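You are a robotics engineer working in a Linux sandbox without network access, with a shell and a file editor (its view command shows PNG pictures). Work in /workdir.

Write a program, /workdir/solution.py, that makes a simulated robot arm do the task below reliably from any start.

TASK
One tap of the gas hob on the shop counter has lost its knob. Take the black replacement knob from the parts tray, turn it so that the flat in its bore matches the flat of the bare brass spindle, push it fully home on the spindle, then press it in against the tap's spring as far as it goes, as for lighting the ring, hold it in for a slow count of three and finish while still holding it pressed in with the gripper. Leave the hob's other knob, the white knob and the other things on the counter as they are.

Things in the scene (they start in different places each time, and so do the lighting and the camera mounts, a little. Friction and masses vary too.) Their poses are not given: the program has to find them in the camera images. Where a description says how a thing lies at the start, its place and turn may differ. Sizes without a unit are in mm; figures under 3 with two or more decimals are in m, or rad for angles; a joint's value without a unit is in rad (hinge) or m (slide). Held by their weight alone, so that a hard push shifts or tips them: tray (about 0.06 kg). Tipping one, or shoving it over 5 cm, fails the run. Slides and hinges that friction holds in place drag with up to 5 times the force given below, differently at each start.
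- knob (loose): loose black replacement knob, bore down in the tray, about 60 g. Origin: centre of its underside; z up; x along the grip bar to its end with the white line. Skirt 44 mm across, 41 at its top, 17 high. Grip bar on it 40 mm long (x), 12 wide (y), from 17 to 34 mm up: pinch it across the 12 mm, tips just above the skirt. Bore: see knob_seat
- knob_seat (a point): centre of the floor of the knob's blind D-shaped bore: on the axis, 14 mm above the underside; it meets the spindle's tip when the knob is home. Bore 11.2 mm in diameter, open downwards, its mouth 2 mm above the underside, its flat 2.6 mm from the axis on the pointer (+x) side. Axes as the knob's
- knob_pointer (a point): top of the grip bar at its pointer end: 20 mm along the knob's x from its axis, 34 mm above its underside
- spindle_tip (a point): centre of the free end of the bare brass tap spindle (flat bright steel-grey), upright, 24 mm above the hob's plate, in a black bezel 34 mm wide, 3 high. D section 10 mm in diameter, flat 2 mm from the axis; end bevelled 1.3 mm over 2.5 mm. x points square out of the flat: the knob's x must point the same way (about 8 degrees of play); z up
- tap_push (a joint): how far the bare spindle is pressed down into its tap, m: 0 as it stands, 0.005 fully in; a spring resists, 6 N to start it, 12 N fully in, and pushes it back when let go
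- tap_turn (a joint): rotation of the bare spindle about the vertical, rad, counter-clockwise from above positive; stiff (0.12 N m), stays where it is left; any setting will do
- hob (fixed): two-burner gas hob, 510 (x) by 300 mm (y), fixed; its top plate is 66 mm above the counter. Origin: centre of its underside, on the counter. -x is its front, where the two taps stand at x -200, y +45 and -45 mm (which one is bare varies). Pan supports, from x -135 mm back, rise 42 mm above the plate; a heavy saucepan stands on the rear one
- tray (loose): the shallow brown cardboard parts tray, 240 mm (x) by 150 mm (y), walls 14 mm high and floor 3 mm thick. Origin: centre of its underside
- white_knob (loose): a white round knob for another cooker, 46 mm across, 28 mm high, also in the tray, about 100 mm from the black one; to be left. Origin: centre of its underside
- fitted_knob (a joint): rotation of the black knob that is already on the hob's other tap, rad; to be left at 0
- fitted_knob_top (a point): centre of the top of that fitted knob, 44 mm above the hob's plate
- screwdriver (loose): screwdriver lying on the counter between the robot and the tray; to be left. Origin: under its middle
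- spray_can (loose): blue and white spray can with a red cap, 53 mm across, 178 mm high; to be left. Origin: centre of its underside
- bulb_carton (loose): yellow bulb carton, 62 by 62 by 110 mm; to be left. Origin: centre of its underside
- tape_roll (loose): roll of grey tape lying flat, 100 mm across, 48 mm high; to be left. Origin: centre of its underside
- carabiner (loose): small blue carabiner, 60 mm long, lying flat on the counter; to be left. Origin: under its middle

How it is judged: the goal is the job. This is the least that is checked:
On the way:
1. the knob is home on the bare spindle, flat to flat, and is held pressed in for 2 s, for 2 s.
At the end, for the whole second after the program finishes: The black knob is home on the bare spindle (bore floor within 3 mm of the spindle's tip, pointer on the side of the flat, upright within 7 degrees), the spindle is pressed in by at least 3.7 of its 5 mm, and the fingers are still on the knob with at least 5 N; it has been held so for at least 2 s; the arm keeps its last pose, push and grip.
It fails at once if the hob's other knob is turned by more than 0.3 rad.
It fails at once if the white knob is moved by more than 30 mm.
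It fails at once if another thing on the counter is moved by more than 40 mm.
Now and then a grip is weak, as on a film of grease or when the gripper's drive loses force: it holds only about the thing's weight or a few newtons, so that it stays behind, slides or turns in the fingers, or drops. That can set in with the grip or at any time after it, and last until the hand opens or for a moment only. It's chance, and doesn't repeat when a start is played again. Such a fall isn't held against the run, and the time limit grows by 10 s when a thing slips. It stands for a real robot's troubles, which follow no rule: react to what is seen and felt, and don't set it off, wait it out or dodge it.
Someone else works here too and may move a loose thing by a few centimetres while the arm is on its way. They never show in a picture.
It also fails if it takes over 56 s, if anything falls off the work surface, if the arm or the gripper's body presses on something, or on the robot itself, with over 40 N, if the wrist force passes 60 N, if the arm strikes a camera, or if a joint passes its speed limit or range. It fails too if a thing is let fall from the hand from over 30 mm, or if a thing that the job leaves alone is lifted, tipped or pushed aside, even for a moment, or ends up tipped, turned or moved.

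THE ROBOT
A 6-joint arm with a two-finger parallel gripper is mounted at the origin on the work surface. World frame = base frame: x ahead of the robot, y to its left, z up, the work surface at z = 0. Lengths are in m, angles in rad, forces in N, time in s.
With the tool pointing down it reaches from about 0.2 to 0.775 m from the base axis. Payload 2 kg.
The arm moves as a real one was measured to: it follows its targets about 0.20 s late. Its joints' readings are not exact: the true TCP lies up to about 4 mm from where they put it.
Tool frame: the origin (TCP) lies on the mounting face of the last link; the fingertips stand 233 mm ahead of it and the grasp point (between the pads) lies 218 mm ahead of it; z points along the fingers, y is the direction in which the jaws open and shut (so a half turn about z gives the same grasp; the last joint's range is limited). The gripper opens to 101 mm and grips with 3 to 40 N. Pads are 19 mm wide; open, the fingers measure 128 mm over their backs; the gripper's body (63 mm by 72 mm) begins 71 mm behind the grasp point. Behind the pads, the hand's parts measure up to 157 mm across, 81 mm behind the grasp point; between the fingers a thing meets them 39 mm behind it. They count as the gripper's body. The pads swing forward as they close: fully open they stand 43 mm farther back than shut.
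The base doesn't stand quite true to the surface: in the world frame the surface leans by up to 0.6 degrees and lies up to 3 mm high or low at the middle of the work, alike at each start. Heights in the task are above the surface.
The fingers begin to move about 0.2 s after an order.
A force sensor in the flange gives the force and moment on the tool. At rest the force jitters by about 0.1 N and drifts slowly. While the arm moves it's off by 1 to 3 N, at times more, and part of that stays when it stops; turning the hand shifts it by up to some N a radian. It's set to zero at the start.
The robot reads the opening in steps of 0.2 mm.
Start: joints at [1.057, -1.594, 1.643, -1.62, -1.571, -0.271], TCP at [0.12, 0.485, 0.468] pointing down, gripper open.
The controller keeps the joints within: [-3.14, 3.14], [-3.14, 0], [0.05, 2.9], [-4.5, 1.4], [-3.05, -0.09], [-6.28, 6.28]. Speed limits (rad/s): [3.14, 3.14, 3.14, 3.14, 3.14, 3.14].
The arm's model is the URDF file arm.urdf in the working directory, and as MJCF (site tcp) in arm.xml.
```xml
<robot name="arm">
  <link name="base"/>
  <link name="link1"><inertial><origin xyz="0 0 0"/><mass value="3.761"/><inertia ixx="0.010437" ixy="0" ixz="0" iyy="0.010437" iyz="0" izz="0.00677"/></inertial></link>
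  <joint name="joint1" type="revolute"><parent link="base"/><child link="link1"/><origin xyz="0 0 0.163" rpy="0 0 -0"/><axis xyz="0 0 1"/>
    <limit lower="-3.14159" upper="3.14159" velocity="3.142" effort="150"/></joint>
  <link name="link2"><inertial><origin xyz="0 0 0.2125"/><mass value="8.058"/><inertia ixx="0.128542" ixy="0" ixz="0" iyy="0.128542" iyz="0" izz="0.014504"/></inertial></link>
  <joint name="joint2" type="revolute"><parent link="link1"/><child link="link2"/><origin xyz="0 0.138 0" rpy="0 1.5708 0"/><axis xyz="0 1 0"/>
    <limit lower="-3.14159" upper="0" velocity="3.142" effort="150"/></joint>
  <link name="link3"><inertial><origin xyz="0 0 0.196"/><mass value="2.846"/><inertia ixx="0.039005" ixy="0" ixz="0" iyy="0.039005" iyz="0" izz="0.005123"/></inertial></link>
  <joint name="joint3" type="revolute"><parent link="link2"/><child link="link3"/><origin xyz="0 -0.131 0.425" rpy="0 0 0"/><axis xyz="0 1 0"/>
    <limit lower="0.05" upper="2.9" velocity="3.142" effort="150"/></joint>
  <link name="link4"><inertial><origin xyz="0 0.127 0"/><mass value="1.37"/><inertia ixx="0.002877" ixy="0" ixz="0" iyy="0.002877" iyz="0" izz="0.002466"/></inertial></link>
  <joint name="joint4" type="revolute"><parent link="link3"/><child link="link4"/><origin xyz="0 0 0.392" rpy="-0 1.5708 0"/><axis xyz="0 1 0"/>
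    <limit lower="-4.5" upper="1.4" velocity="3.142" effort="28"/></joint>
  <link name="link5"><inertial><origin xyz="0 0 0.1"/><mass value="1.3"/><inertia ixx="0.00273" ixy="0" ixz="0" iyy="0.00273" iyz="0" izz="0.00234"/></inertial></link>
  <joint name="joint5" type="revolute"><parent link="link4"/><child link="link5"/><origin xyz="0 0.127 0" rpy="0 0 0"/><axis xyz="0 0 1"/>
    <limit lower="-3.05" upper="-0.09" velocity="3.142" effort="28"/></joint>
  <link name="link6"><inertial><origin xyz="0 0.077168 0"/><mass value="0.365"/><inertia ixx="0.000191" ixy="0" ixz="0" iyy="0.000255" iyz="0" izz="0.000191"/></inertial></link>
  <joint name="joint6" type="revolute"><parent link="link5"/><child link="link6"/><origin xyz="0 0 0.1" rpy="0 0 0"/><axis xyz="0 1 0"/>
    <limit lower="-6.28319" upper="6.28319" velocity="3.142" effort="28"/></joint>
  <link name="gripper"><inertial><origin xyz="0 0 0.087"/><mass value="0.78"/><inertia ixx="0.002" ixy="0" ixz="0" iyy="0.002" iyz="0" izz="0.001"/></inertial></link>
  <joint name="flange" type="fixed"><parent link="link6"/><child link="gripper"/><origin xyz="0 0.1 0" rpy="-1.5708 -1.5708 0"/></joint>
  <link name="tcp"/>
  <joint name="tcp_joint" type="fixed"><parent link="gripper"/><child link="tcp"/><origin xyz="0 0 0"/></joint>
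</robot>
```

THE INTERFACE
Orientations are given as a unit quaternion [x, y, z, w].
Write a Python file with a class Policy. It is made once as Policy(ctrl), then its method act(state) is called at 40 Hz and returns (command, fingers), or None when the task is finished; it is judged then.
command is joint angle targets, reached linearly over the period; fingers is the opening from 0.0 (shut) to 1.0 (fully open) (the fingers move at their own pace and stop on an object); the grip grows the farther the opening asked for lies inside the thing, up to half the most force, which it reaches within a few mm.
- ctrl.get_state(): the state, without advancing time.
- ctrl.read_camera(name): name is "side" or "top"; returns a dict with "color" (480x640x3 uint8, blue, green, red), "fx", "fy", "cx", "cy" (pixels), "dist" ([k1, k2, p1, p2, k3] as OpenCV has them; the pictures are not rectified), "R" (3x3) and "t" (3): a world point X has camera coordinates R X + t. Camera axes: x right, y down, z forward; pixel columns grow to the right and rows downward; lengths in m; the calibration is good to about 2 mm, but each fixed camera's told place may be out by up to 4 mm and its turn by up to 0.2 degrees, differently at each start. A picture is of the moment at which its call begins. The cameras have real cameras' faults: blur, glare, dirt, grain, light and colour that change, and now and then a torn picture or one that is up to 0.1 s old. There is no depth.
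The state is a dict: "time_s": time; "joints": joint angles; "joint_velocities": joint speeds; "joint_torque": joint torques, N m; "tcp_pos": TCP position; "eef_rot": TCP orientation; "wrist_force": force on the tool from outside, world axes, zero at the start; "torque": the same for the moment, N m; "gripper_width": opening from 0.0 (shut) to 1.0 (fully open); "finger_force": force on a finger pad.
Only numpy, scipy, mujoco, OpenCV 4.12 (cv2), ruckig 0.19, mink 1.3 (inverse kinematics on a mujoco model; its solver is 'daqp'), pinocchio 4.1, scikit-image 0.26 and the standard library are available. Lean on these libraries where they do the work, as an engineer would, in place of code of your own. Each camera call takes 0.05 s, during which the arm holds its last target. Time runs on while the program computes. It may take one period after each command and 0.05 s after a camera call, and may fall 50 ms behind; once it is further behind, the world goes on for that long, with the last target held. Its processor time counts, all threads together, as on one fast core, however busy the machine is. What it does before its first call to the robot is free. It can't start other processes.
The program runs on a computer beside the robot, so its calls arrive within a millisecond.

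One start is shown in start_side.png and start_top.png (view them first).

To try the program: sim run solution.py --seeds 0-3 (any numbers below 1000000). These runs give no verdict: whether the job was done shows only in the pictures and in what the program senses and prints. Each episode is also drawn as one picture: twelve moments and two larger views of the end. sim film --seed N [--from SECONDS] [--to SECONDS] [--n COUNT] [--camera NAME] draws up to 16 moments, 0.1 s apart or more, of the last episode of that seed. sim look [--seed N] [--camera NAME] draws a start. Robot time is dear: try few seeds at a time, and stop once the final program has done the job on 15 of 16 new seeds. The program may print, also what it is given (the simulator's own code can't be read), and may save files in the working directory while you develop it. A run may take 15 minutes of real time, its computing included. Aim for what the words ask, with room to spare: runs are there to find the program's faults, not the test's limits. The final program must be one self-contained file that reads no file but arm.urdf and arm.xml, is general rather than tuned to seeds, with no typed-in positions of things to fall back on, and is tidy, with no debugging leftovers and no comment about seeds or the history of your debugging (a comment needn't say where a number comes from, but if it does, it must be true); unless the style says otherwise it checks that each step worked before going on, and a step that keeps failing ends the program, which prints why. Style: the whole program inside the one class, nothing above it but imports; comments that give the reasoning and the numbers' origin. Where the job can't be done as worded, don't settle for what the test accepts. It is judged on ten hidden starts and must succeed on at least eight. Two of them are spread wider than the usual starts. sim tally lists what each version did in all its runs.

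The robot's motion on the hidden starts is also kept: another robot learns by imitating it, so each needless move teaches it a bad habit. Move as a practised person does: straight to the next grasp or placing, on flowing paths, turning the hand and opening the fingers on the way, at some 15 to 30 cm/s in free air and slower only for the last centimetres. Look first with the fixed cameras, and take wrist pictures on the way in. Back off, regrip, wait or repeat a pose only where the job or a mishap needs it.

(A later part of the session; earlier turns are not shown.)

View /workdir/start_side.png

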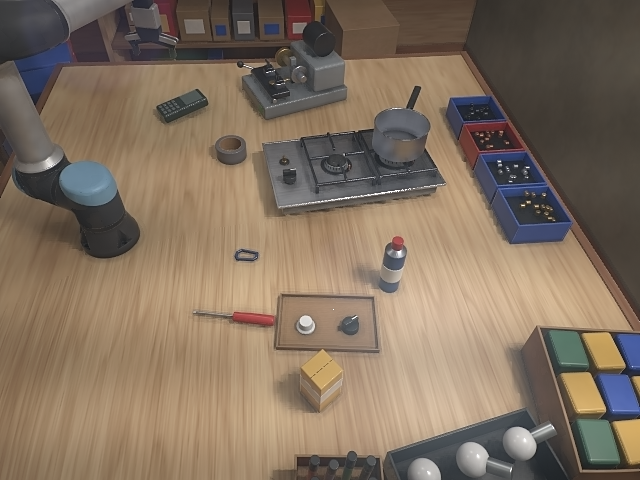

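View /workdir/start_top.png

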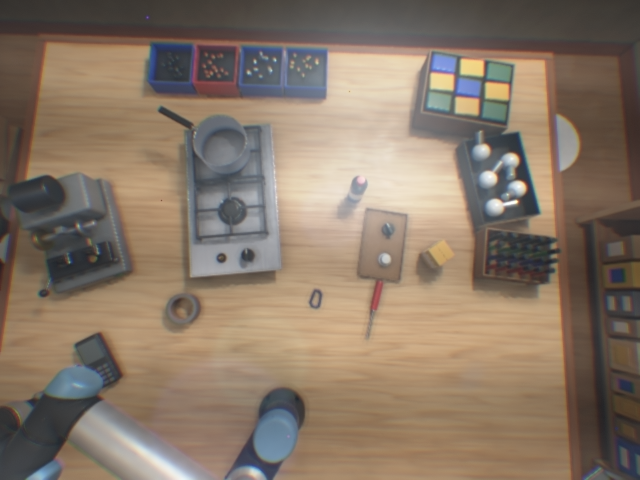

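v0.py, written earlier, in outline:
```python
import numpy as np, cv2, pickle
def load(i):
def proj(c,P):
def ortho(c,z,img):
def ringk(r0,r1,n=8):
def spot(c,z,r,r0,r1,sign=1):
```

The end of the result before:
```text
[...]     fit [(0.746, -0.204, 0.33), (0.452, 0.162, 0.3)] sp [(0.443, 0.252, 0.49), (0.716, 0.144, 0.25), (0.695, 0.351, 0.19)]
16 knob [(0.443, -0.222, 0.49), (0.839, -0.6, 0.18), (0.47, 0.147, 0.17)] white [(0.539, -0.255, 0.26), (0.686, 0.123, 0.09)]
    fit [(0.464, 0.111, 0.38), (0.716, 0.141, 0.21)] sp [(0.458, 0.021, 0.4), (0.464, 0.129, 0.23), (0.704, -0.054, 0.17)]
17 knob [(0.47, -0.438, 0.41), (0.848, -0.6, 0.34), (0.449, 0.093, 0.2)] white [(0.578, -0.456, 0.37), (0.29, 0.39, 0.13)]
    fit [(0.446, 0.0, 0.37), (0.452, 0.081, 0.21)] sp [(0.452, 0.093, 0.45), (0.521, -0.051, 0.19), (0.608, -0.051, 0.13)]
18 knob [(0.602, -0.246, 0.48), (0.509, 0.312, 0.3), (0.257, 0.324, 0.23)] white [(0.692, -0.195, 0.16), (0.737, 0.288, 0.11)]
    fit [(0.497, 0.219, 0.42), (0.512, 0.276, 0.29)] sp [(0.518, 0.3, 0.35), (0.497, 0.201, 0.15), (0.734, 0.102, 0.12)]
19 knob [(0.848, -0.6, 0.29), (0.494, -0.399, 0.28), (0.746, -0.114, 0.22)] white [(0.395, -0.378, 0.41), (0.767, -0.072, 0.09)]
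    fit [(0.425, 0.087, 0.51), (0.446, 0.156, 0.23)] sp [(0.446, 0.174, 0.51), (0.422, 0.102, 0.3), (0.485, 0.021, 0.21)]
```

```bash
cd /workdir; cat > v1.py <<'E'
from v0 import *
def crop(c,P,h=14,k=7):
    u,v=np.round(proj(c,np.array(P))).astype(int); im=c['img'][v-h:v+h,u-h:u+h]
    im=im/np.percentile(im,98)*230
    return cv2.resize(np.clip(im,0,255).astype(np.uint8),None,fx=k,fy=k,interpolation=cv2.INTER_CUBIC)
A=[];B=[];C=[];D=[];R={}
for i in range(20):
    o=load(i)
    f=lambda *a:np.minimum(*[cv2.dilate(spot(o[n],*a),np.ones((3,3))) +spot(o[n],*a) for n in o])/2
    k=[p for p in peaks(f(.018,.018,.028,.037),4) if p[1]<-.1 and p[0]<.8][0]
    s=peaks(f(.069,.015,.021,.030),1)[0]
    if i==1: s=(.5,.081)
    R[i]=(k,s)
    A.append(crop(o['side'],[*s[:2],.075],11,9));B.append(crop(o['top'],[*s[:2],.075],11,9))
    C.append(crop(o['side'],[*k[:2],.018]));D.append(crop(o['top'],[*k[:2],.018]))
pickle.dump(R,open('d/coarse.pk','wb'))
cv2.imwrite('z.png',np.vstack([np.hstack(x) for x in(A[:10],B[:10],A[10:],B[10:])]))
cv2.imwrite('z2.png',np.vstack([np.hstack(x) for x in(C[:10],D[:10],C[10:],D[10:])]))
E
python v1.py
```

View /workdir/z.png

View /workdir/z2.png

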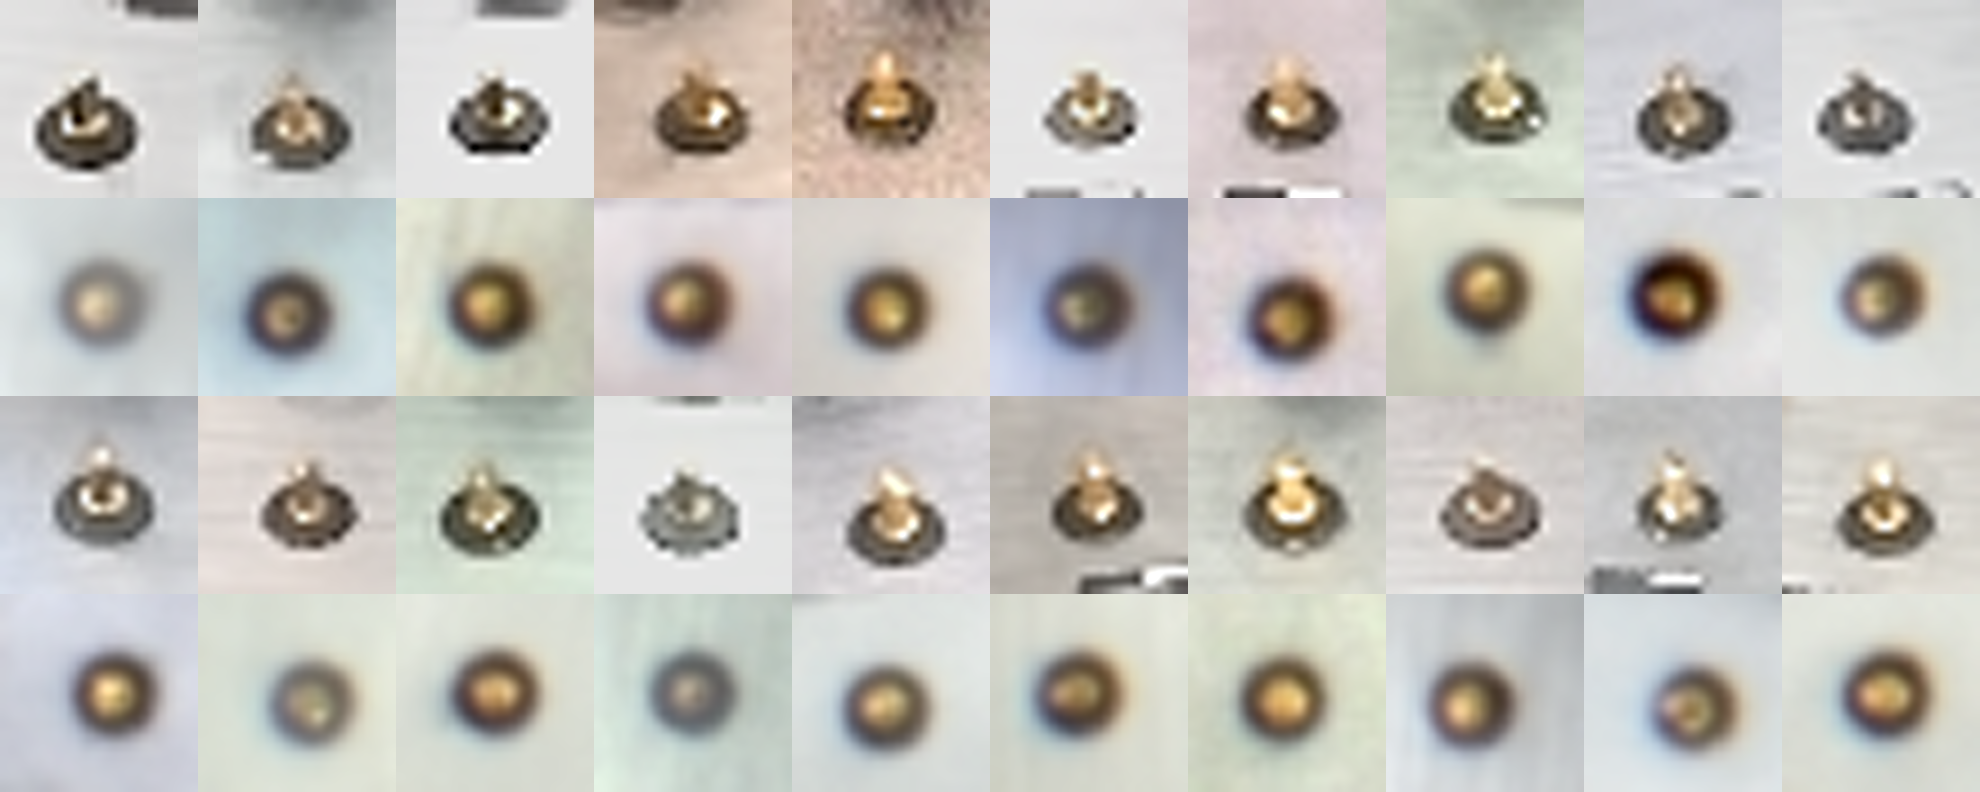

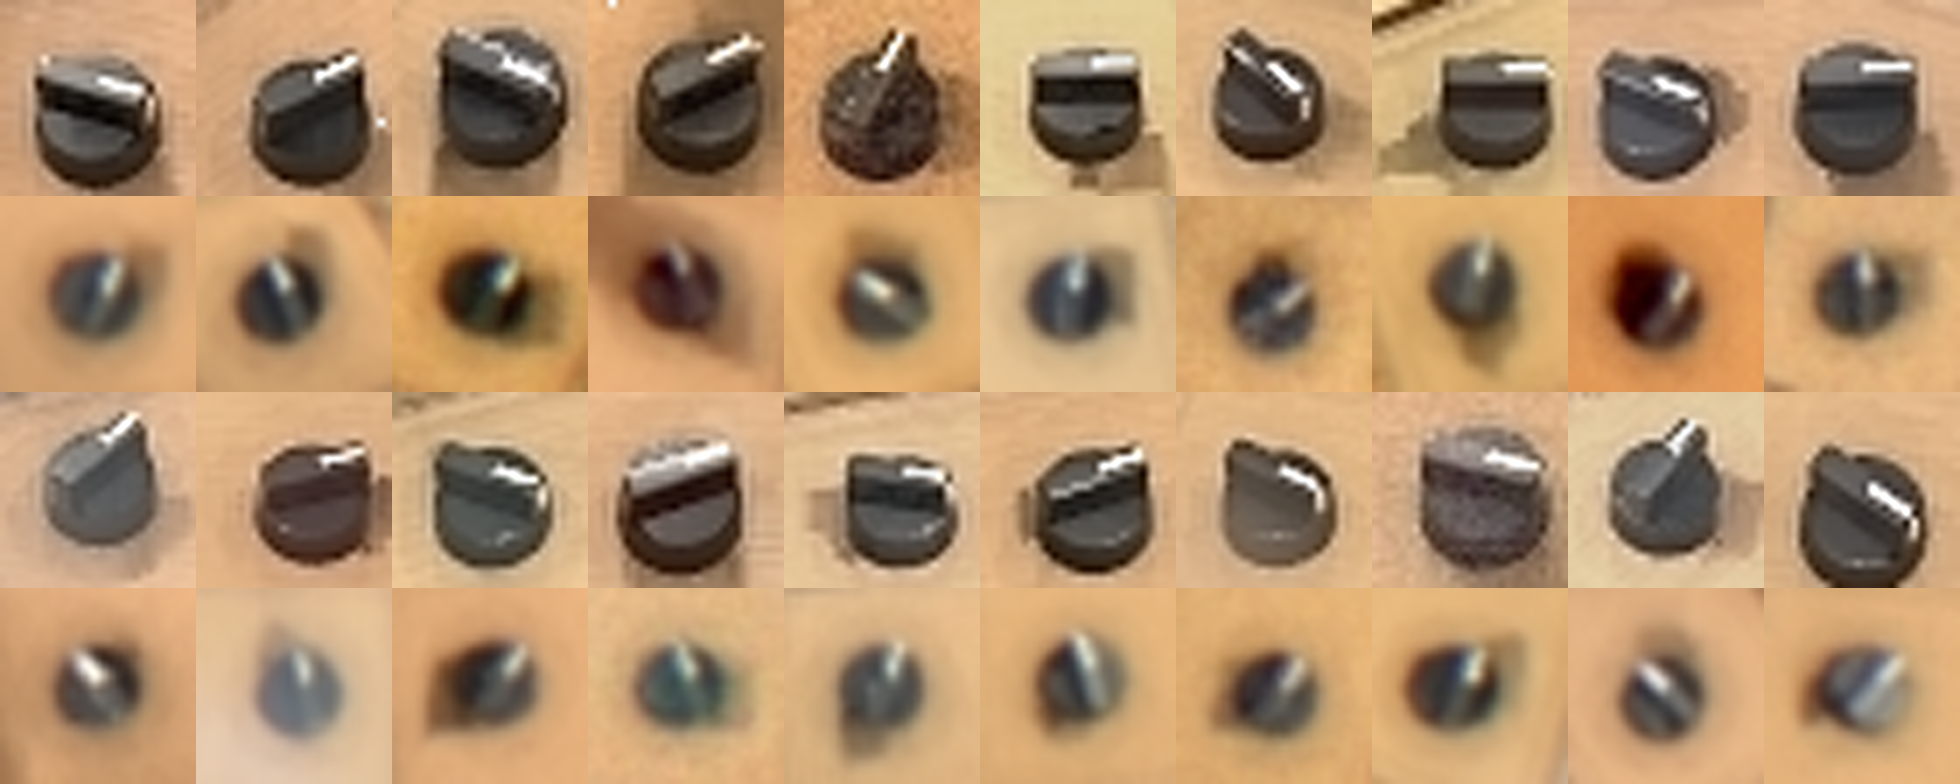

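```bash
cd /workdir; cat > v2.py <<'E'
from v0 import *
import time
def circle(r,z,n=28):
    a=np.arange(n)*2*np.pi/n
    return np.c_[r*np.cos(a),r*np.sin(a),np.full(n,z)]*1e-3
def box(x0,x1,y0,y1,z0,z1):
    return np.array([[x,y,z] for x in(x0,x1) for y in(y0,y1) for z in(z0,z1)])*1e-3
KNOB=[np.vstack([circle(22,0),circle(20.5,17)]),circle(20.5,17),box(-20,20,-6,6,17,34),box(-20,20,-6,6,34,34),box(3,20,-1.3,1.3,34,34)]
BEZ=[np.vstack([circle(17,0),circle(17,3)]),np.vstack([circle(8,3),circle(8,5)]),np.vstack([circle(4.5,5),circle(4,24)])]
def cover(c,parts,pose,corner,n,blur):
    K=6; x,y,z,a=pose; Rz=np.array([[np.cos(a),-np.sin(a),0],[np.sin(a),np.cos(a),0],[0,0,1]])
    uv=((proj(c,np.vstack(parts)@Rz.T+[x,y,z])-corner+.5)*K-.5)*16
    uv=np.split(np.round(uv).astype(np.int32),np.cumsum([len(p) for p in parts])[:-1])
    lab=np.zeros((n*K,n*K),np.uint8)
    for k,p in enumerate(uv): cv2.fillConvexPoly(lab,cv2.convexHull(p),k+1,shift=4)
    out=[cv2.resize(cv2.compare(lab,k,cv2.CMP_EQ),(n,n),interpolation=cv2.INTER_AREA) for k in range(len(parts)+1)]
    return cv2.GaussianBlur(np.dstack(out).astype(np.float32)/255,(0,0),blur).reshape(n*n,-1)
def fit(c,parts,pose,blur,iters=6,free=(0,1,3),hz=.016,R=.036,show=False):
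    pose=np.array(pose,float); P=pose[:3]+[0,0,hz]
    px=c['fx']/(c['R']@P+c['t'])[2]; h=int(R*px)+2; n=2*h+1
    corner=np.round(proj(c,P)).astype(int)-h
    im=c['img'][corner[1]:corner[1]+n,corner[0]:corner[0]+n].reshape(-1,3).astype(float)
    g=np.mgrid[-h:h+1,-h:h+1].reshape(2,-1).T/h
    w0=(np.hypot(*g.T)<=1)*1.; w=w0
    for it in range(iters+1):
        M=cover(c,parts,pose,corner,n,blur); A=np.c_[M,M[:,:1]*g]
        for _ in range(2):
            Aw=A*w[:,None]; H=Aw.T@A+1e-3*np.eye(A.shape[1])
            col=np.linalg.solve(H,Aw.T@im); r=im-A@col
            e=np.linalg.norm(r,axis=1)/(np.linalg.norm(col[0]-col[1])*.2+1)
            w=w0/(1+e*e)
        if it==iters:break
        J=[]
        for k in free:
            d=np.zeros(4); d[k]=.07 if k==3 else .0008
            dM=(cover(c,parts,pose+d,corner,n,blur)-cover(c,parts,pose-d,corner,n,blur))/(2*d[k])
            dI=dM@col[:M.shape[1]]
            dI=dI-A@np.linalg.solve(H,Aw.T@dI)
            J.append((dI*np.sqrt(w)[:,None]).ravel())
        st=np.linalg.lstsq(np.array(J).T,(r*np.sqrt(w)[:,None]).ravel(),rcond=None)[0]
        pose[list(free)]+=st
    cost=(w0*(r*r).sum(1)).sum()/(w0*((im-np.average(im,0,w0))**2).sum(1)).sum()
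    if show: return pose,cost,col,np.vstack([im.reshape(n,n,3),(A@col).reshape(n,n,3)])
    return pose,cost,col
BL={'side':.45,'top':1.1}
if __name__=='__main__':
  np.set_printoptions(precision=1,suppress=True)
  R=pickle.load(open('d/coarse.pk','rb')); T=[]
  for i in range(20):
    o=load(i); k,s=R[i]; t=time.time(); L=[];res={}
    for n in o:
        c=o[n]; p=fit(c,KNOB[:1],[*k[:2],.003,0],BL[n],3,(0,1))[0]
        b=min((fit(c,KNOB,[*p[:3],a],BL[n],1) for a in np.arange(12)*np.pi/6),key=lambda f:f[1])
        f=fit(c,KNOB,b[0],BL[n],6,show=True)
        p=fit(c,BEZ[:1],[*s[:2],.066,0],BL[n],3,(0,1),.005,.028)[0]
        g=fit(c,BEZ,p,BL[n],5,(0,1),.005,.028,show=True)
        res[n]=(f,g); L+=[cv2.resize(np.clip(x[3],0,255).astype(np.uint8),(95,190),interpolation=cv2.INTER_NEAREST) for x in(f,g)]
    a,b=res['side'],res['top']
    print(i,'dk',(a[0][0]-b[0][0])[:2]*1e3,'yaw',np.degrees([a[0][0][3],b[0][0][3]]),'ds',(a[1][0]-b[1][0])[:2]*1e3,'cost %.2f %.2f %.2f %.2f'%(a[0][1],b[0][1],a[1][1],b[1][1]),round(time.time()-t,2))
    T.append(np.hstack(L))
  cv2.imwrite('z.png',np.vstack([np.hstack(T[i*4:i*4+4]) for i in range(5)]))
E
OMP_NUM_THREADS=1 python v2.py
```

View /workdir/z.png

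```text
0 dk [-3.3  0.1] yaw [334.6 346.8] ds [-3.4 -4.1] cost 0.15 0.11 0.26 0.04 0.17
1 dk [  3.1 -10.2] yaw [21.2 27.9] ds [  4.8 -13.2] cost 0.11 0.08 0.19 0.03 0.17
2 dk [0.9 2.9] yaw [-17.2 344.5] ds [-0.4 -0.8] cost 0.20 0.10 0.35 0.04 0.17
3 dk [-2.3 -0.4] yaw [22.1 27.5] ds [ 0.9 -6.4] cost 0.14 0.20 0.35 0.04 0.17
4 dk [ 0.6 -0.5] yaw [63.9 68.3] ds [ 0.2 -1.5] cost 0.14 0.09 0.33 0.05 0.17
5 dk [0.8 2.3] yaw [-7.6  4.3] ds [-0.1  1.2] cost 0.10 0.08 0.39 0.05 0.16
6 dk [2.4 2.2] yaw [129.9 306.4] ds [5.1 0.5] cost 0.29 0.07 0.42 0.04 0.17
7 dk [-0.6  3. ] yaw [-6.   5.3] ds [-0.8  0.6] cost 0.14 0.10 0.39 0.06 0.15
8 dk [-1.6 -5.6] yaw [329.  327.5] ds [-1.2 -7.7] cost 0.17 0.06 0.26 0.05 0.16
9 dk [-7.8  1.8] yaw [-1.1 13.8] ds [-9.5  0.2] cost 0.11 0.08 0.37 0.10 0.16
10 dk [-1.7  3.9] yaw [23.8 47.5] ds [-0.9  5.1] cost 0.29 0.07 0.32 0.03 0.15
11 dk [4.6 0.4] yaw [11.8  8. ] ds [5.  1.2] cost 0.14 0.08 0.15 0.04 0.24
12 dk [-3.6 -4.5] yaw [329.6 319.4] ds [-6.2 -1.5] cost 0.10 0.10 0.20 0.05 0.18
13 dk [-5.9  2.3] yaw [15.4 28.9] ds [-4.8 -1.6] cost 0.12 0.06 0.26 0.03 0.17
14 dk [ 1.6 -7.2] yaw [165.1 -16. ] ds [ 1.3 -9.2] cost 0.20 0.09 0.23 0.04 0.17
15 dk [-0.1 -3.3] yaw [14.  14.1] ds [ 0.1 -5.2] cost 0.10 0.05 0.43 0.04 0.17
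16 dk [ 2.8 -2.6] yaw [324.6 319.2] ds [ 1.3 -2.1] cost 0.12 0.06 0.39 0.05 0.16
17 dk [ 4.2 -5.3] yaw [-17.6 -12.6] ds [ 3.2 -6.7] cost 0.13 0.07 0.28 0.05 0.18
18 dk [-1.3  3.8] yaw [49.5 58.5] ds [-1.   6.9] cost 0.12 0.10 0.56 0.05 0.15
19 dk [-0.9 -5.8] yaw [143.  319.1] ds [-0.9 -4.1] cost 0.22 0.11 0.39 0.04 0.19
```

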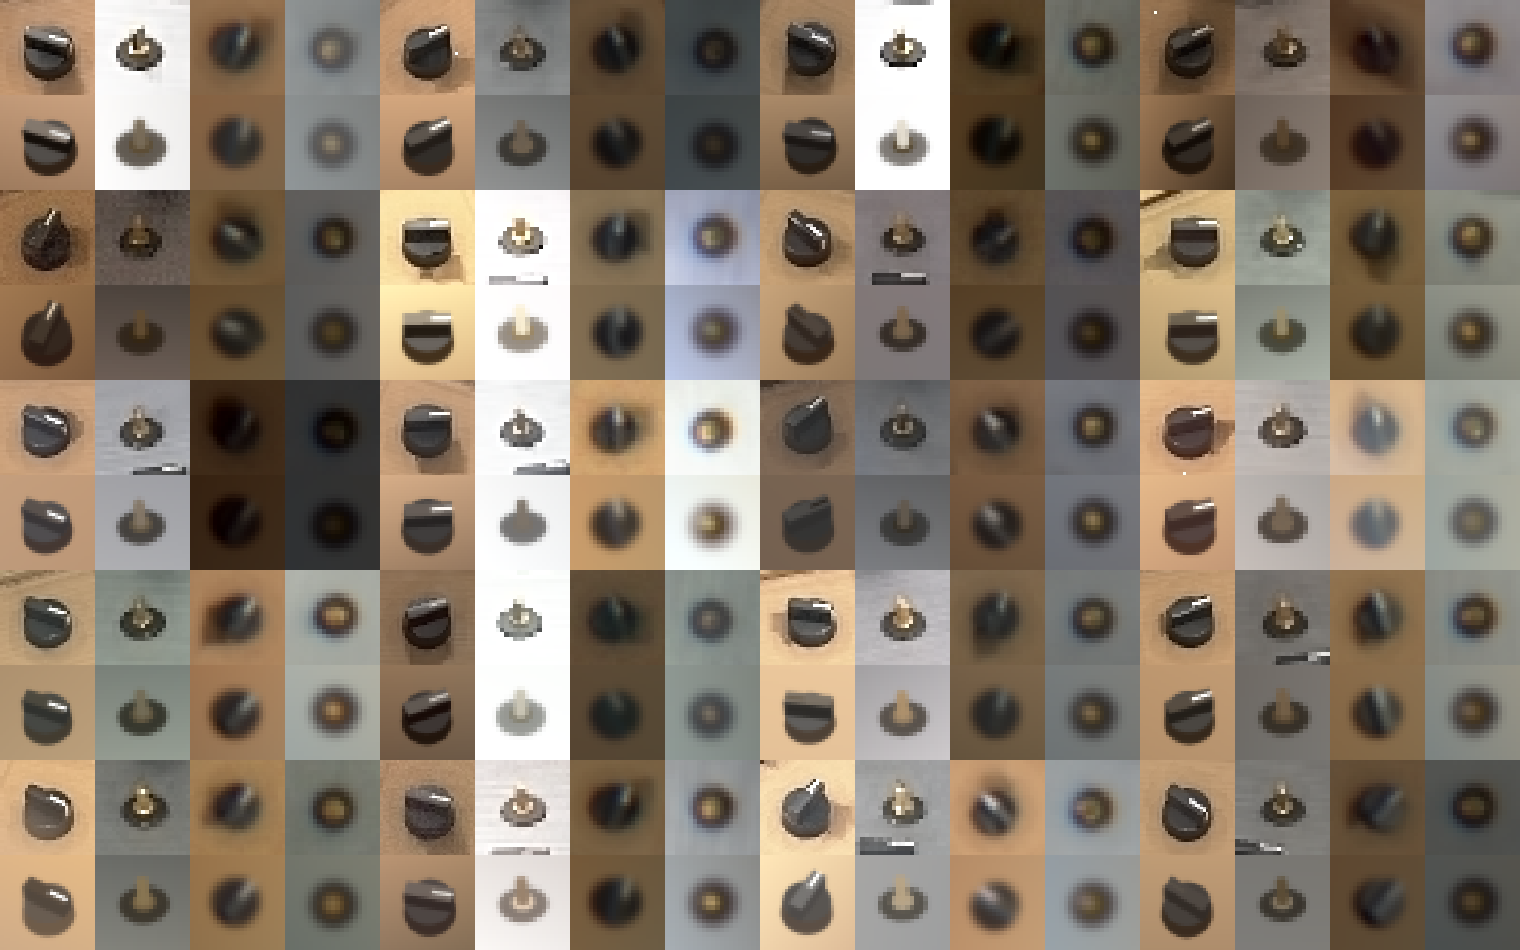

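```bash
cd /workdir; cat > solution.py <<'E'
import cv2
import mink
import mujoco
import numpy as np
import ruckig


class Policy:
    DT = 0.025
    FINGER = 0.233
    STROKE = 0.101
    PLATE = 0.066
    TRAY_FLOOR = 0.003
    CELL = 0.003

    def __init__(self, ctrl):
        cv2.setNumThreads(1)
        self.ctrl = ctrl
        model = mujoco.MjModel.from_xml_path("arm.xml")
        self.arm = mink.Configuration(model)
        self.ik_task = mink.FrameTask("tcp", "site", 1.0, 1.0)
        self.ik_limits = [mink.ConfigurationLimit(model)]
        self.level = ruckig.Ruckig(3, self.DT), ruckig.InputParameter(3), ruckig.OutputParameter(3)
        self.upright = ruckig.Ruckig(1, self.DT), ruckig.InputParameter(1), ruckig.OutputParameter(1)
        self.xs = np.arange(0.15, 0.85, self.CELL)
        self.ys = np.arange(-0.65, 0.55, self.CELL)

        def disc(r, z):
            a = np.linspace(0, 2 * np.pi, 28, endpoint=False)
            return np.c_[r * np.cos(a), r * np.sin(a), np.full(28, z)] * 1e-3

        def box(x0, x1, half, z0, z1):
            return np.array([[x, y, z] for x in (x0, x1) for y in (-half, half) for z in (z0, z1)]) * 1e-3

        self.knob_shape = [np.vstack([disc(22, 0), disc(20.5, 17)]), disc(20.5, 17),
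                           box(-20, 20, 6, 17, 34), box(-20, 20, 6, 34, 34), box(3, 20, 1.5, 34, 34)]
        self.tap_shape = [np.vstack([disc(17, 0), disc(17, 3)]), np.vstack([disc(8, 3), disc(8, 5)]),
                          np.vstack([disc(4, 5), disc(4, 24)])]
        self.fingers = 1.0
        self.script = None

    def act(self, state):
        self.state = state
        if self.script is None:
            self.start_motion()
            self.script = self.job()
        try:
            next(self.script)
        except StopIteration:
            return None
        return self.step_motion(), self.fingers

    # ---- motion
    def measured(self):
        rot = mink.SO3(np.roll(self.state["eef_rot"], 1)).as_matrix()
        yaw = np.arctan2(rot[1, 0], rot[0, 0])
        return np.r_[self.state["tcp_pos"] + self.FINGER * rot[:, 2], yaw]

    def commanded(self):
        x, y, yaw = self.level[1].current_position
        return np.array([x, y, self.upright[1].current_position[0], yaw])

    def start_motion(self):
        self.arm.update(np.array(self.state["joints"]))
        x, y, z, yaw = self.measured()
        self.level[1].current_position = [x, y, yaw]
        self.upright[1].current_position = [z]
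        self.go_level([x, y], yaw)
        self.go_height(z)

    def go_level(self, xy, yaw, speed=0.3, turn=1.5):
        plan = self.level[1]
        way = np.abs(np.asarray(xy) - plan.current_position[:2]) + 1e-9
        share = np.maximum(way / np.linalg.norm(way), 0.3)
        plan.target_position = [*xy, yaw]
        plan.max_velocity = [*(speed * share), turn]
        plan.max_acceleration = [0.7, 0.7, 5.0]
        plan.max_jerk = [5.0, 5.0, 40.0]
        plan.synchronization = ruckig.Synchronization.Phase
        self.level_left = np.inf

    def go_height(self, z, speed=0.2):
        plan = self.upright[1]
        plan.target_position = [z]
        plan.max_velocity, plan.max_acceleration, plan.max_jerk = [speed], [0.7], [6.0]
        self.height_left = np.inf

    def step_motion(self):
        left = []
        for generator, plan, out in (self.level, self.upright):
            generator.update(plan, out)
            out.pass_to_input(plan)
            left.append(max(out.trajectory.duration - out.time, 0.0))
        self.level_left, self.height_left = left
        x, y, z, yaw = self.commanded()
        down = mink.SO3.from_z_radians(yaw) @ mink.SO3.from_x_radians(np.pi)
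        self.ik_task.set_target(mink.SE3.from_rotation_and_translation(down, np.array([x, y, z + self.FINGER])))
        for _ in range(2):
            velocity = mink.solve_ik(self.arm, [self.ik_task], self.DT, "daqp", 1e-6, limits=self.ik_limits)
            self.arm.integrate_inplace(velocity, self.DT)
        return self.arm.q

    def wait(self, seconds):
        until = self.state["time_s"] + seconds
        while self.state["time_s"] < until:
            yield

    def arrive(self, settle=0.0):
        while self.level_left > 0 or self.height_left > 0:
            yield
        yield from self.wait(settle)

    # ---- vision
    def picture(self, name, count=1):
        frames = [self.ctrl.read_camera(name) for _ in range(count)]
        return dict(frames[0], name=name, image=np.median([f["color"] for f in frames], 0).astype(np.float32))

    @staticmethod
    def project(cam, points):
        p = points @ cam["R"].T + cam["t"]
        xy = p[..., :2] / p[..., 2:]
        r2 = (xy * xy).sum(-1, keepdims=True)
        k1, k2, _, _, k3 = cam["dist"]
        return xy * (1 + r2 * (k1 + r2 * (k2 + r2 * k3))) * [cam["fx"], cam["fy"]] + [cam["cx"], cam["cy"]]

    def plan_view(self, cam, z):
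        grid = np.stack(np.broadcast_arrays(self.xs[:, None], self.ys[None], z), -1)
        uv = self.project(cam, grid).astype(np.float32)
        return np.log(cv2.remap(cam["image"], uv, None, cv2.INTER_LINEAR, borderMode=cv2.BORDER_REPLICATE) + 8)

    def ring(self, inner, outer, sectors=1):
        a = np.arange(-int(outer / self.CELL), int(outer / self.CELL) + 1) * self.CELL
        radius = np.hypot(a[:, None], a[None])
        sector = (np.arctan2(a[:, None], a[None]) / (2 * np.pi) * sectors) // 1 % sectors
        masks = [((radius >= inner) & (radius < outer) & (sector == k)).astype(np.float32) for k in range(sectors)]
        return [m / m.sum() for m in masks]

    def dark_spots(self, view, radius, inner, outer):
        around = np.sort([cv2.filter2D(view, -1, k) for k in self.ring(inner, outer, 8)], 0)
        score = around[:3].mean(0) - cv2.filter2D(view, -1, self.ring(0, radius)[0])
        return (score + cv2.dilate(score, np.ones((3, 3)))) / 2

    def best_within(self, score, inner, outer):
        return cv2.dilate(score, (self.ring(inner, outer)[0] > 0).astype(np.uint8))

    def peak(self, score):
        i, j = np.unravel_index(np.argmax(score), score.shape)
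        return np.array([self.xs[i], self.ys[j]]), score[i, j]

    def distance_map(self, xy):
        return np.hypot(self.xs[:, None] - xy[0], self.ys[None] - xy[1])

    def coverage(self, cam, shape, pose, corner, size, blur):
        fine = 6
        c, s = np.cos(pose[3]), np.sin(pose[3])
        points = np.vstack(shape) @ np.array([[c, s, 0], [-s, c, 0], [0, 0, 1]]) + pose[:3]
        uv = np.round(((self.project(cam, points) - corner + 0.5) * fine - 0.5) * 16).astype(np.int32)
        labels = np.zeros((size * fine, size * fine), np.uint8)
        for k, part in enumerate(np.split(uv, np.cumsum([len(p) for p in shape])[:-1])):
            cv2.fillConvexPoly(labels, cv2.convexHull(part), k + 1, shift=4)
        layers = [cv2.resize(cv2.compare(labels, k, cv2.CMP_EQ), (size, size), interpolation=cv2.INTER_AREA)
                  for k in range(len(shape) + 1)]
        return cv2.GaussianBlur(np.dstack(layers).astype(np.float32) / 255, (0, 0), blur).reshape(size * size, -1)

    def fit(self, cam, shape, pose, free, steps, reach=0.034, middle=0.016):
        pose = np.array(pose, float)
        centre = pose[:3] + [0, 0, middle]
        half = int(reach * cam["fx"] / (cam["R"] @ centre + cam["t"])[2]) + 2
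        size = 2 * half + 1
        middle_px = np.round(self.project(cam, centre))
        corner = middle_px - half
        patch = cv2.getRectSubPix(cam["image"][..., 1] + cam["image"][..., 2], (size, size), tuple(middle_px))
        blur = {"side": 0.7, "top": 1.3}[cam["name"]]
        seen = cv2.GaussianBlur(patch, (0, 0), 0.7).ravel().astype(float)
        ramp = np.mgrid[-half:half + 1, -half:half + 1].reshape(2, -1).T / half
        window = (np.hypot(*ramp.T) <= 1).astype(float)
        weight = window
        for step in range(steps + 1):
            cover = self.coverage(cam, shape, pose, corner, size, blur)
            basis = np.c_[cover, cover[:, :1] * ramp]
            for _ in range(2):
                weighted = basis * weight[:, None]
                solve = np.linalg.solve(weighted.T @ basis + 1e-3 * np.eye(basis.shape[1]), weighted.T)
                shade = solve @ seen
                rest = seen - basis @ shade
                weight = window / (1 + (cover[:, 0] * rest / (0.2 * abs(shade[0] - shade[1]) + 1)) ** 2)
            if step == steps:
                break
            slopes = []
            for k in free:
                d = np.eye(4)[k] * (0.07 if k == 3 else 0.0008)
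                change = (self.coverage(cam, shape, pose + d, corner, size, blur)
                          - self.coverage(cam, shape, pose - d, corner, size, blur))
                slope = change @ shade[:cover.shape[1]] / (2 * d[k])
                slopes.append((slope - basis @ (solve @ slope)) * np.sqrt(weight))
            pose[list(free)] += np.linalg.lstsq(np.array(slopes).T, rest * np.sqrt(weight), rcond=None)[0]
        misfit = window @ rest ** 2 / (window @ (seen - np.average(seen, weights=window)) ** 2 + 1e-9)
        return pose, misfit, shade

    def fit_knob(self, cam, xy, z):
        pose = self.fit(cam, self.knob_shape[:3:2][:1], [*xy, z, 0], (0, 1), 3)[0]
        tries = [self.fit(cam, self.knob_shape, [*pose[:3], a], (0, 1), 1) for a in np.radians(range(-180, 180, 20))]
        tries.sort(key=lambda t: t[1] + (t[2][5] < t[2][4]))
        return min((self.fit(cam, self.knob_shape, t[0], (0, 1, 3), 4) for t in tries[:2]), key=lambda t: t[1])

    def find_tap(self, cams):
        bezel, fitted = [], []
        for cam in cams:
            view = self.plan_view(cam, self.PLATE + 0.004)
            yellow = view[..., 2] - view[..., 0]
            brass = cv2.filter2D(yellow, -1, self.ring(0, 0.008)[0]) - cv2.filter2D(yellow, -1, self.ring(0.021, 0.03)[0])
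            bezel.append(self.dark_spots(view.mean(2), 0.015, 0.021, 0.030) + np.clip(brass, -0.3, 0.3))
            fitted.append(self.dark_spots(self.plan_view(cam, self.PLATE + 0.025).mean(2), 0.018, 0.028, 0.037))
        bezel, fitted = np.minimum(*bezel), np.minimum(*fitted)
        xy, score = self.peak(bezel + 0.5 * np.minimum(self.best_within(fitted, 0.082, 0.098), 0.4))
        other, _ = self.peak(np.where(abs(self.distance_map(xy) - 0.09) < 0.01, fitted, -1))
        seen = []
        for cam in cams:
            pose = self.fit(cam, self.tap_shape[:1], [*xy, self.PLATE, 0], (0, 1), 3, 0.026, 0.005)[0]
            seen.append(self.fit(cam, self.tap_shape, pose, (0, 1), 4, 0.026, 0.005))
        return seen, other, score

    def find_knob(self, cams, taps):
        views = [self.plan_view(cam, 0.018).mean(2) for cam in cams]
        black = np.mean([np.minimum(self.dark_spots(v, 0.018, 0.028, 0.037), 0.7) for v in views], 0)
        white = np.mean([self.dark_spots(-v, 0.016, 0.028, 0.037) for v in views], 0)
        score = black + np.minimum(self.best_within(white, 0.06, 0.14), 0.25)
        score[self.distance_map(taps) < 0.09] = -1
        xy, score = self.peak(score)
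        return [self.fit_knob(cam, xy, self.TRAY_FLOOR) for cam in cams], score
E
cat > tv.py <<'E'
from v0 import *
import solution,time
np.set_printoptions(precision=1,suppress=True)
P=solution.Policy(None); R=pickle.load(open('d/coarse.pk','rb'))
for i in range(20):
    o=load(i); cams=[dict(o[n],name=n,image=np.median(o[n]['fr'][:3],0).astype(np.float32)) for n in('side','top')]
    t=time.time(); s,other,sc=P.find_tap(cams); k,ksc=P.find_knob(cams,(s[1][0][:2]+other)/2)
    print(i,'ok',np.hypot(*(s[0][0][:2]-R[i][1][:2]))<.012,np.hypot(*(k[0][0][:2]-R[i][0][:2]))<.012,'%.2f %.2f'%(sc,ksc),'dk',(k[0][0]-k[1][0])[:2]*1e3,'yaw',np.degrees([k[0][0][3],k[1][0][3]]),'ds',(s[0][0]-s[1][0])[:2]*1e3,'%.2f %.2f %.2f %.2f'%(k[0][1],k[1][1],s[0][1],s[1][1]),round(time.time()-t,2))
E
OMP_NUM_THREADS=1 python tv.py
```

```text
0 ok True True 0.71 0.81 dk [-3.4  0.3] yaw [-24.4 -10.8] ds [-3.8 -5.1] 0.09 0.07 0.08 0.02 0.58
1 ok True True 0.83 0.80 dk [  2.5 -10.3] yaw [23.  29.7] ds [  5.1 -14.4] 0.05 0.05 0.06 0.01 0.55
2 ok True True 1.15 0.95 dk [0.8 3.4] yaw [-20.  -18.7] ds [-0.8 -2.2] 0.10 0.06 0.11 0.02 0.57
3 ok True True 1.06 0.86 dk [-2.9  0.8] yaw [22.4 34.1] ds [ 2.2 -7.8] 0.08 0.14 0.15 0.03 0.56
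4 ok True True 0.95 0.81 dk [ 0.5 -0.3] yaw [64.3 70.6] ds [-0.7 -1.9] 0.07 0.05 0.13 0.03 0.56
5 ok True True 0.94 0.93 dk [0.6 2.6] yaw [-7.2  2.8] ds [ 0.1 -0.7] 0.06 0.05 0.14 0.03 0.56
6 ok True True 1.10 0.81 dk [2.  2.7] yaw [-49.4 -54.9] ds [ 5.3 -1.2] 0.06 0.03 0.16 0.02 0.56
7 ok True True 0.96 0.89 dk [-0.3  3.5] yaw [-6.1 10.8] ds [-0.5  0.2] 0.07 0.07 0.11 0.04 0.57
8 ok True True 1.10 0.77 dk [-1.9 -4.9] yaw [-32.8 -32.7] ds [-0.5 -8.9] 0.08 0.04 0.05 0.03 0.57
9 ok True True 0.86 0.89 dk [-8.1  2. ] yaw [ 0.6 12.8] ds [-10.   -1.7] 0.07 0.04 0.11 0.06 0.58
10 ok True True 0.87 0.69 dk [-2.6  6.8] yaw [44.4 48.4] ds [-1.3  5.2] 0.07 0.04 0.10 0.02 0.57
11 ok True True 0.83 0.76 dk [4.6 0.5] yaw [12.8  8.3] ds [5.4 0.7] 0.11 0.05 0.05 0.03 0.57
12 ok True True 1.06 0.79 dk [-3.6 -5.4] yaw [-28.8 -42.7] ds [-6.3 -2.5] 0.03 0.08 0.06 0.04 0.57
13 ok True True 0.77 0.84 dk [-6.5  1.9] yaw [20.7 30.9] ds [-5.6 -3.4] 0.10 0.04 0.08 0.01 0.58
14 ok True True 0.88 0.75 dk [ 3.1 -8.1] yaw [-14.  -18.1] ds [  1.8 -10.5] 0.06 0.05 0.08 0.04 0.57
15 ok True True 0.95 0.82 dk [ 0.2 -3.6] yaw [15.2 12.9] ds [ 0.9 -7.4] 0.03 0.03 0.31 0.02 0.57
16 ok True True 0.90 0.77 dk [ 3.3 -4. ] yaw [-37.1 -46.1] ds [ 1.6 -2.7] 0.03 0.03 0.12 0.04 0.56
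17 ok True True 0.88 0.69 dk [ 4.3 -4.6] yaw [-20.2 -11.7] ds [ 4.  -8.6] 0.06 0.04 0.08 0.03 0.59
18 ok True True 0.75 0.81 dk [-1.3  3.2] yaw [50.3 57.1] ds [-0.8  5.2] 0.06 0.06 0.19 0.02 0.57
19 ok True True 1.01 0.60 dk [-1.7 -7.8] yaw [-39.5 -55.3] ds [-0.2 -5.4] 0.03 0.08 0.10 0.02 0.6
```

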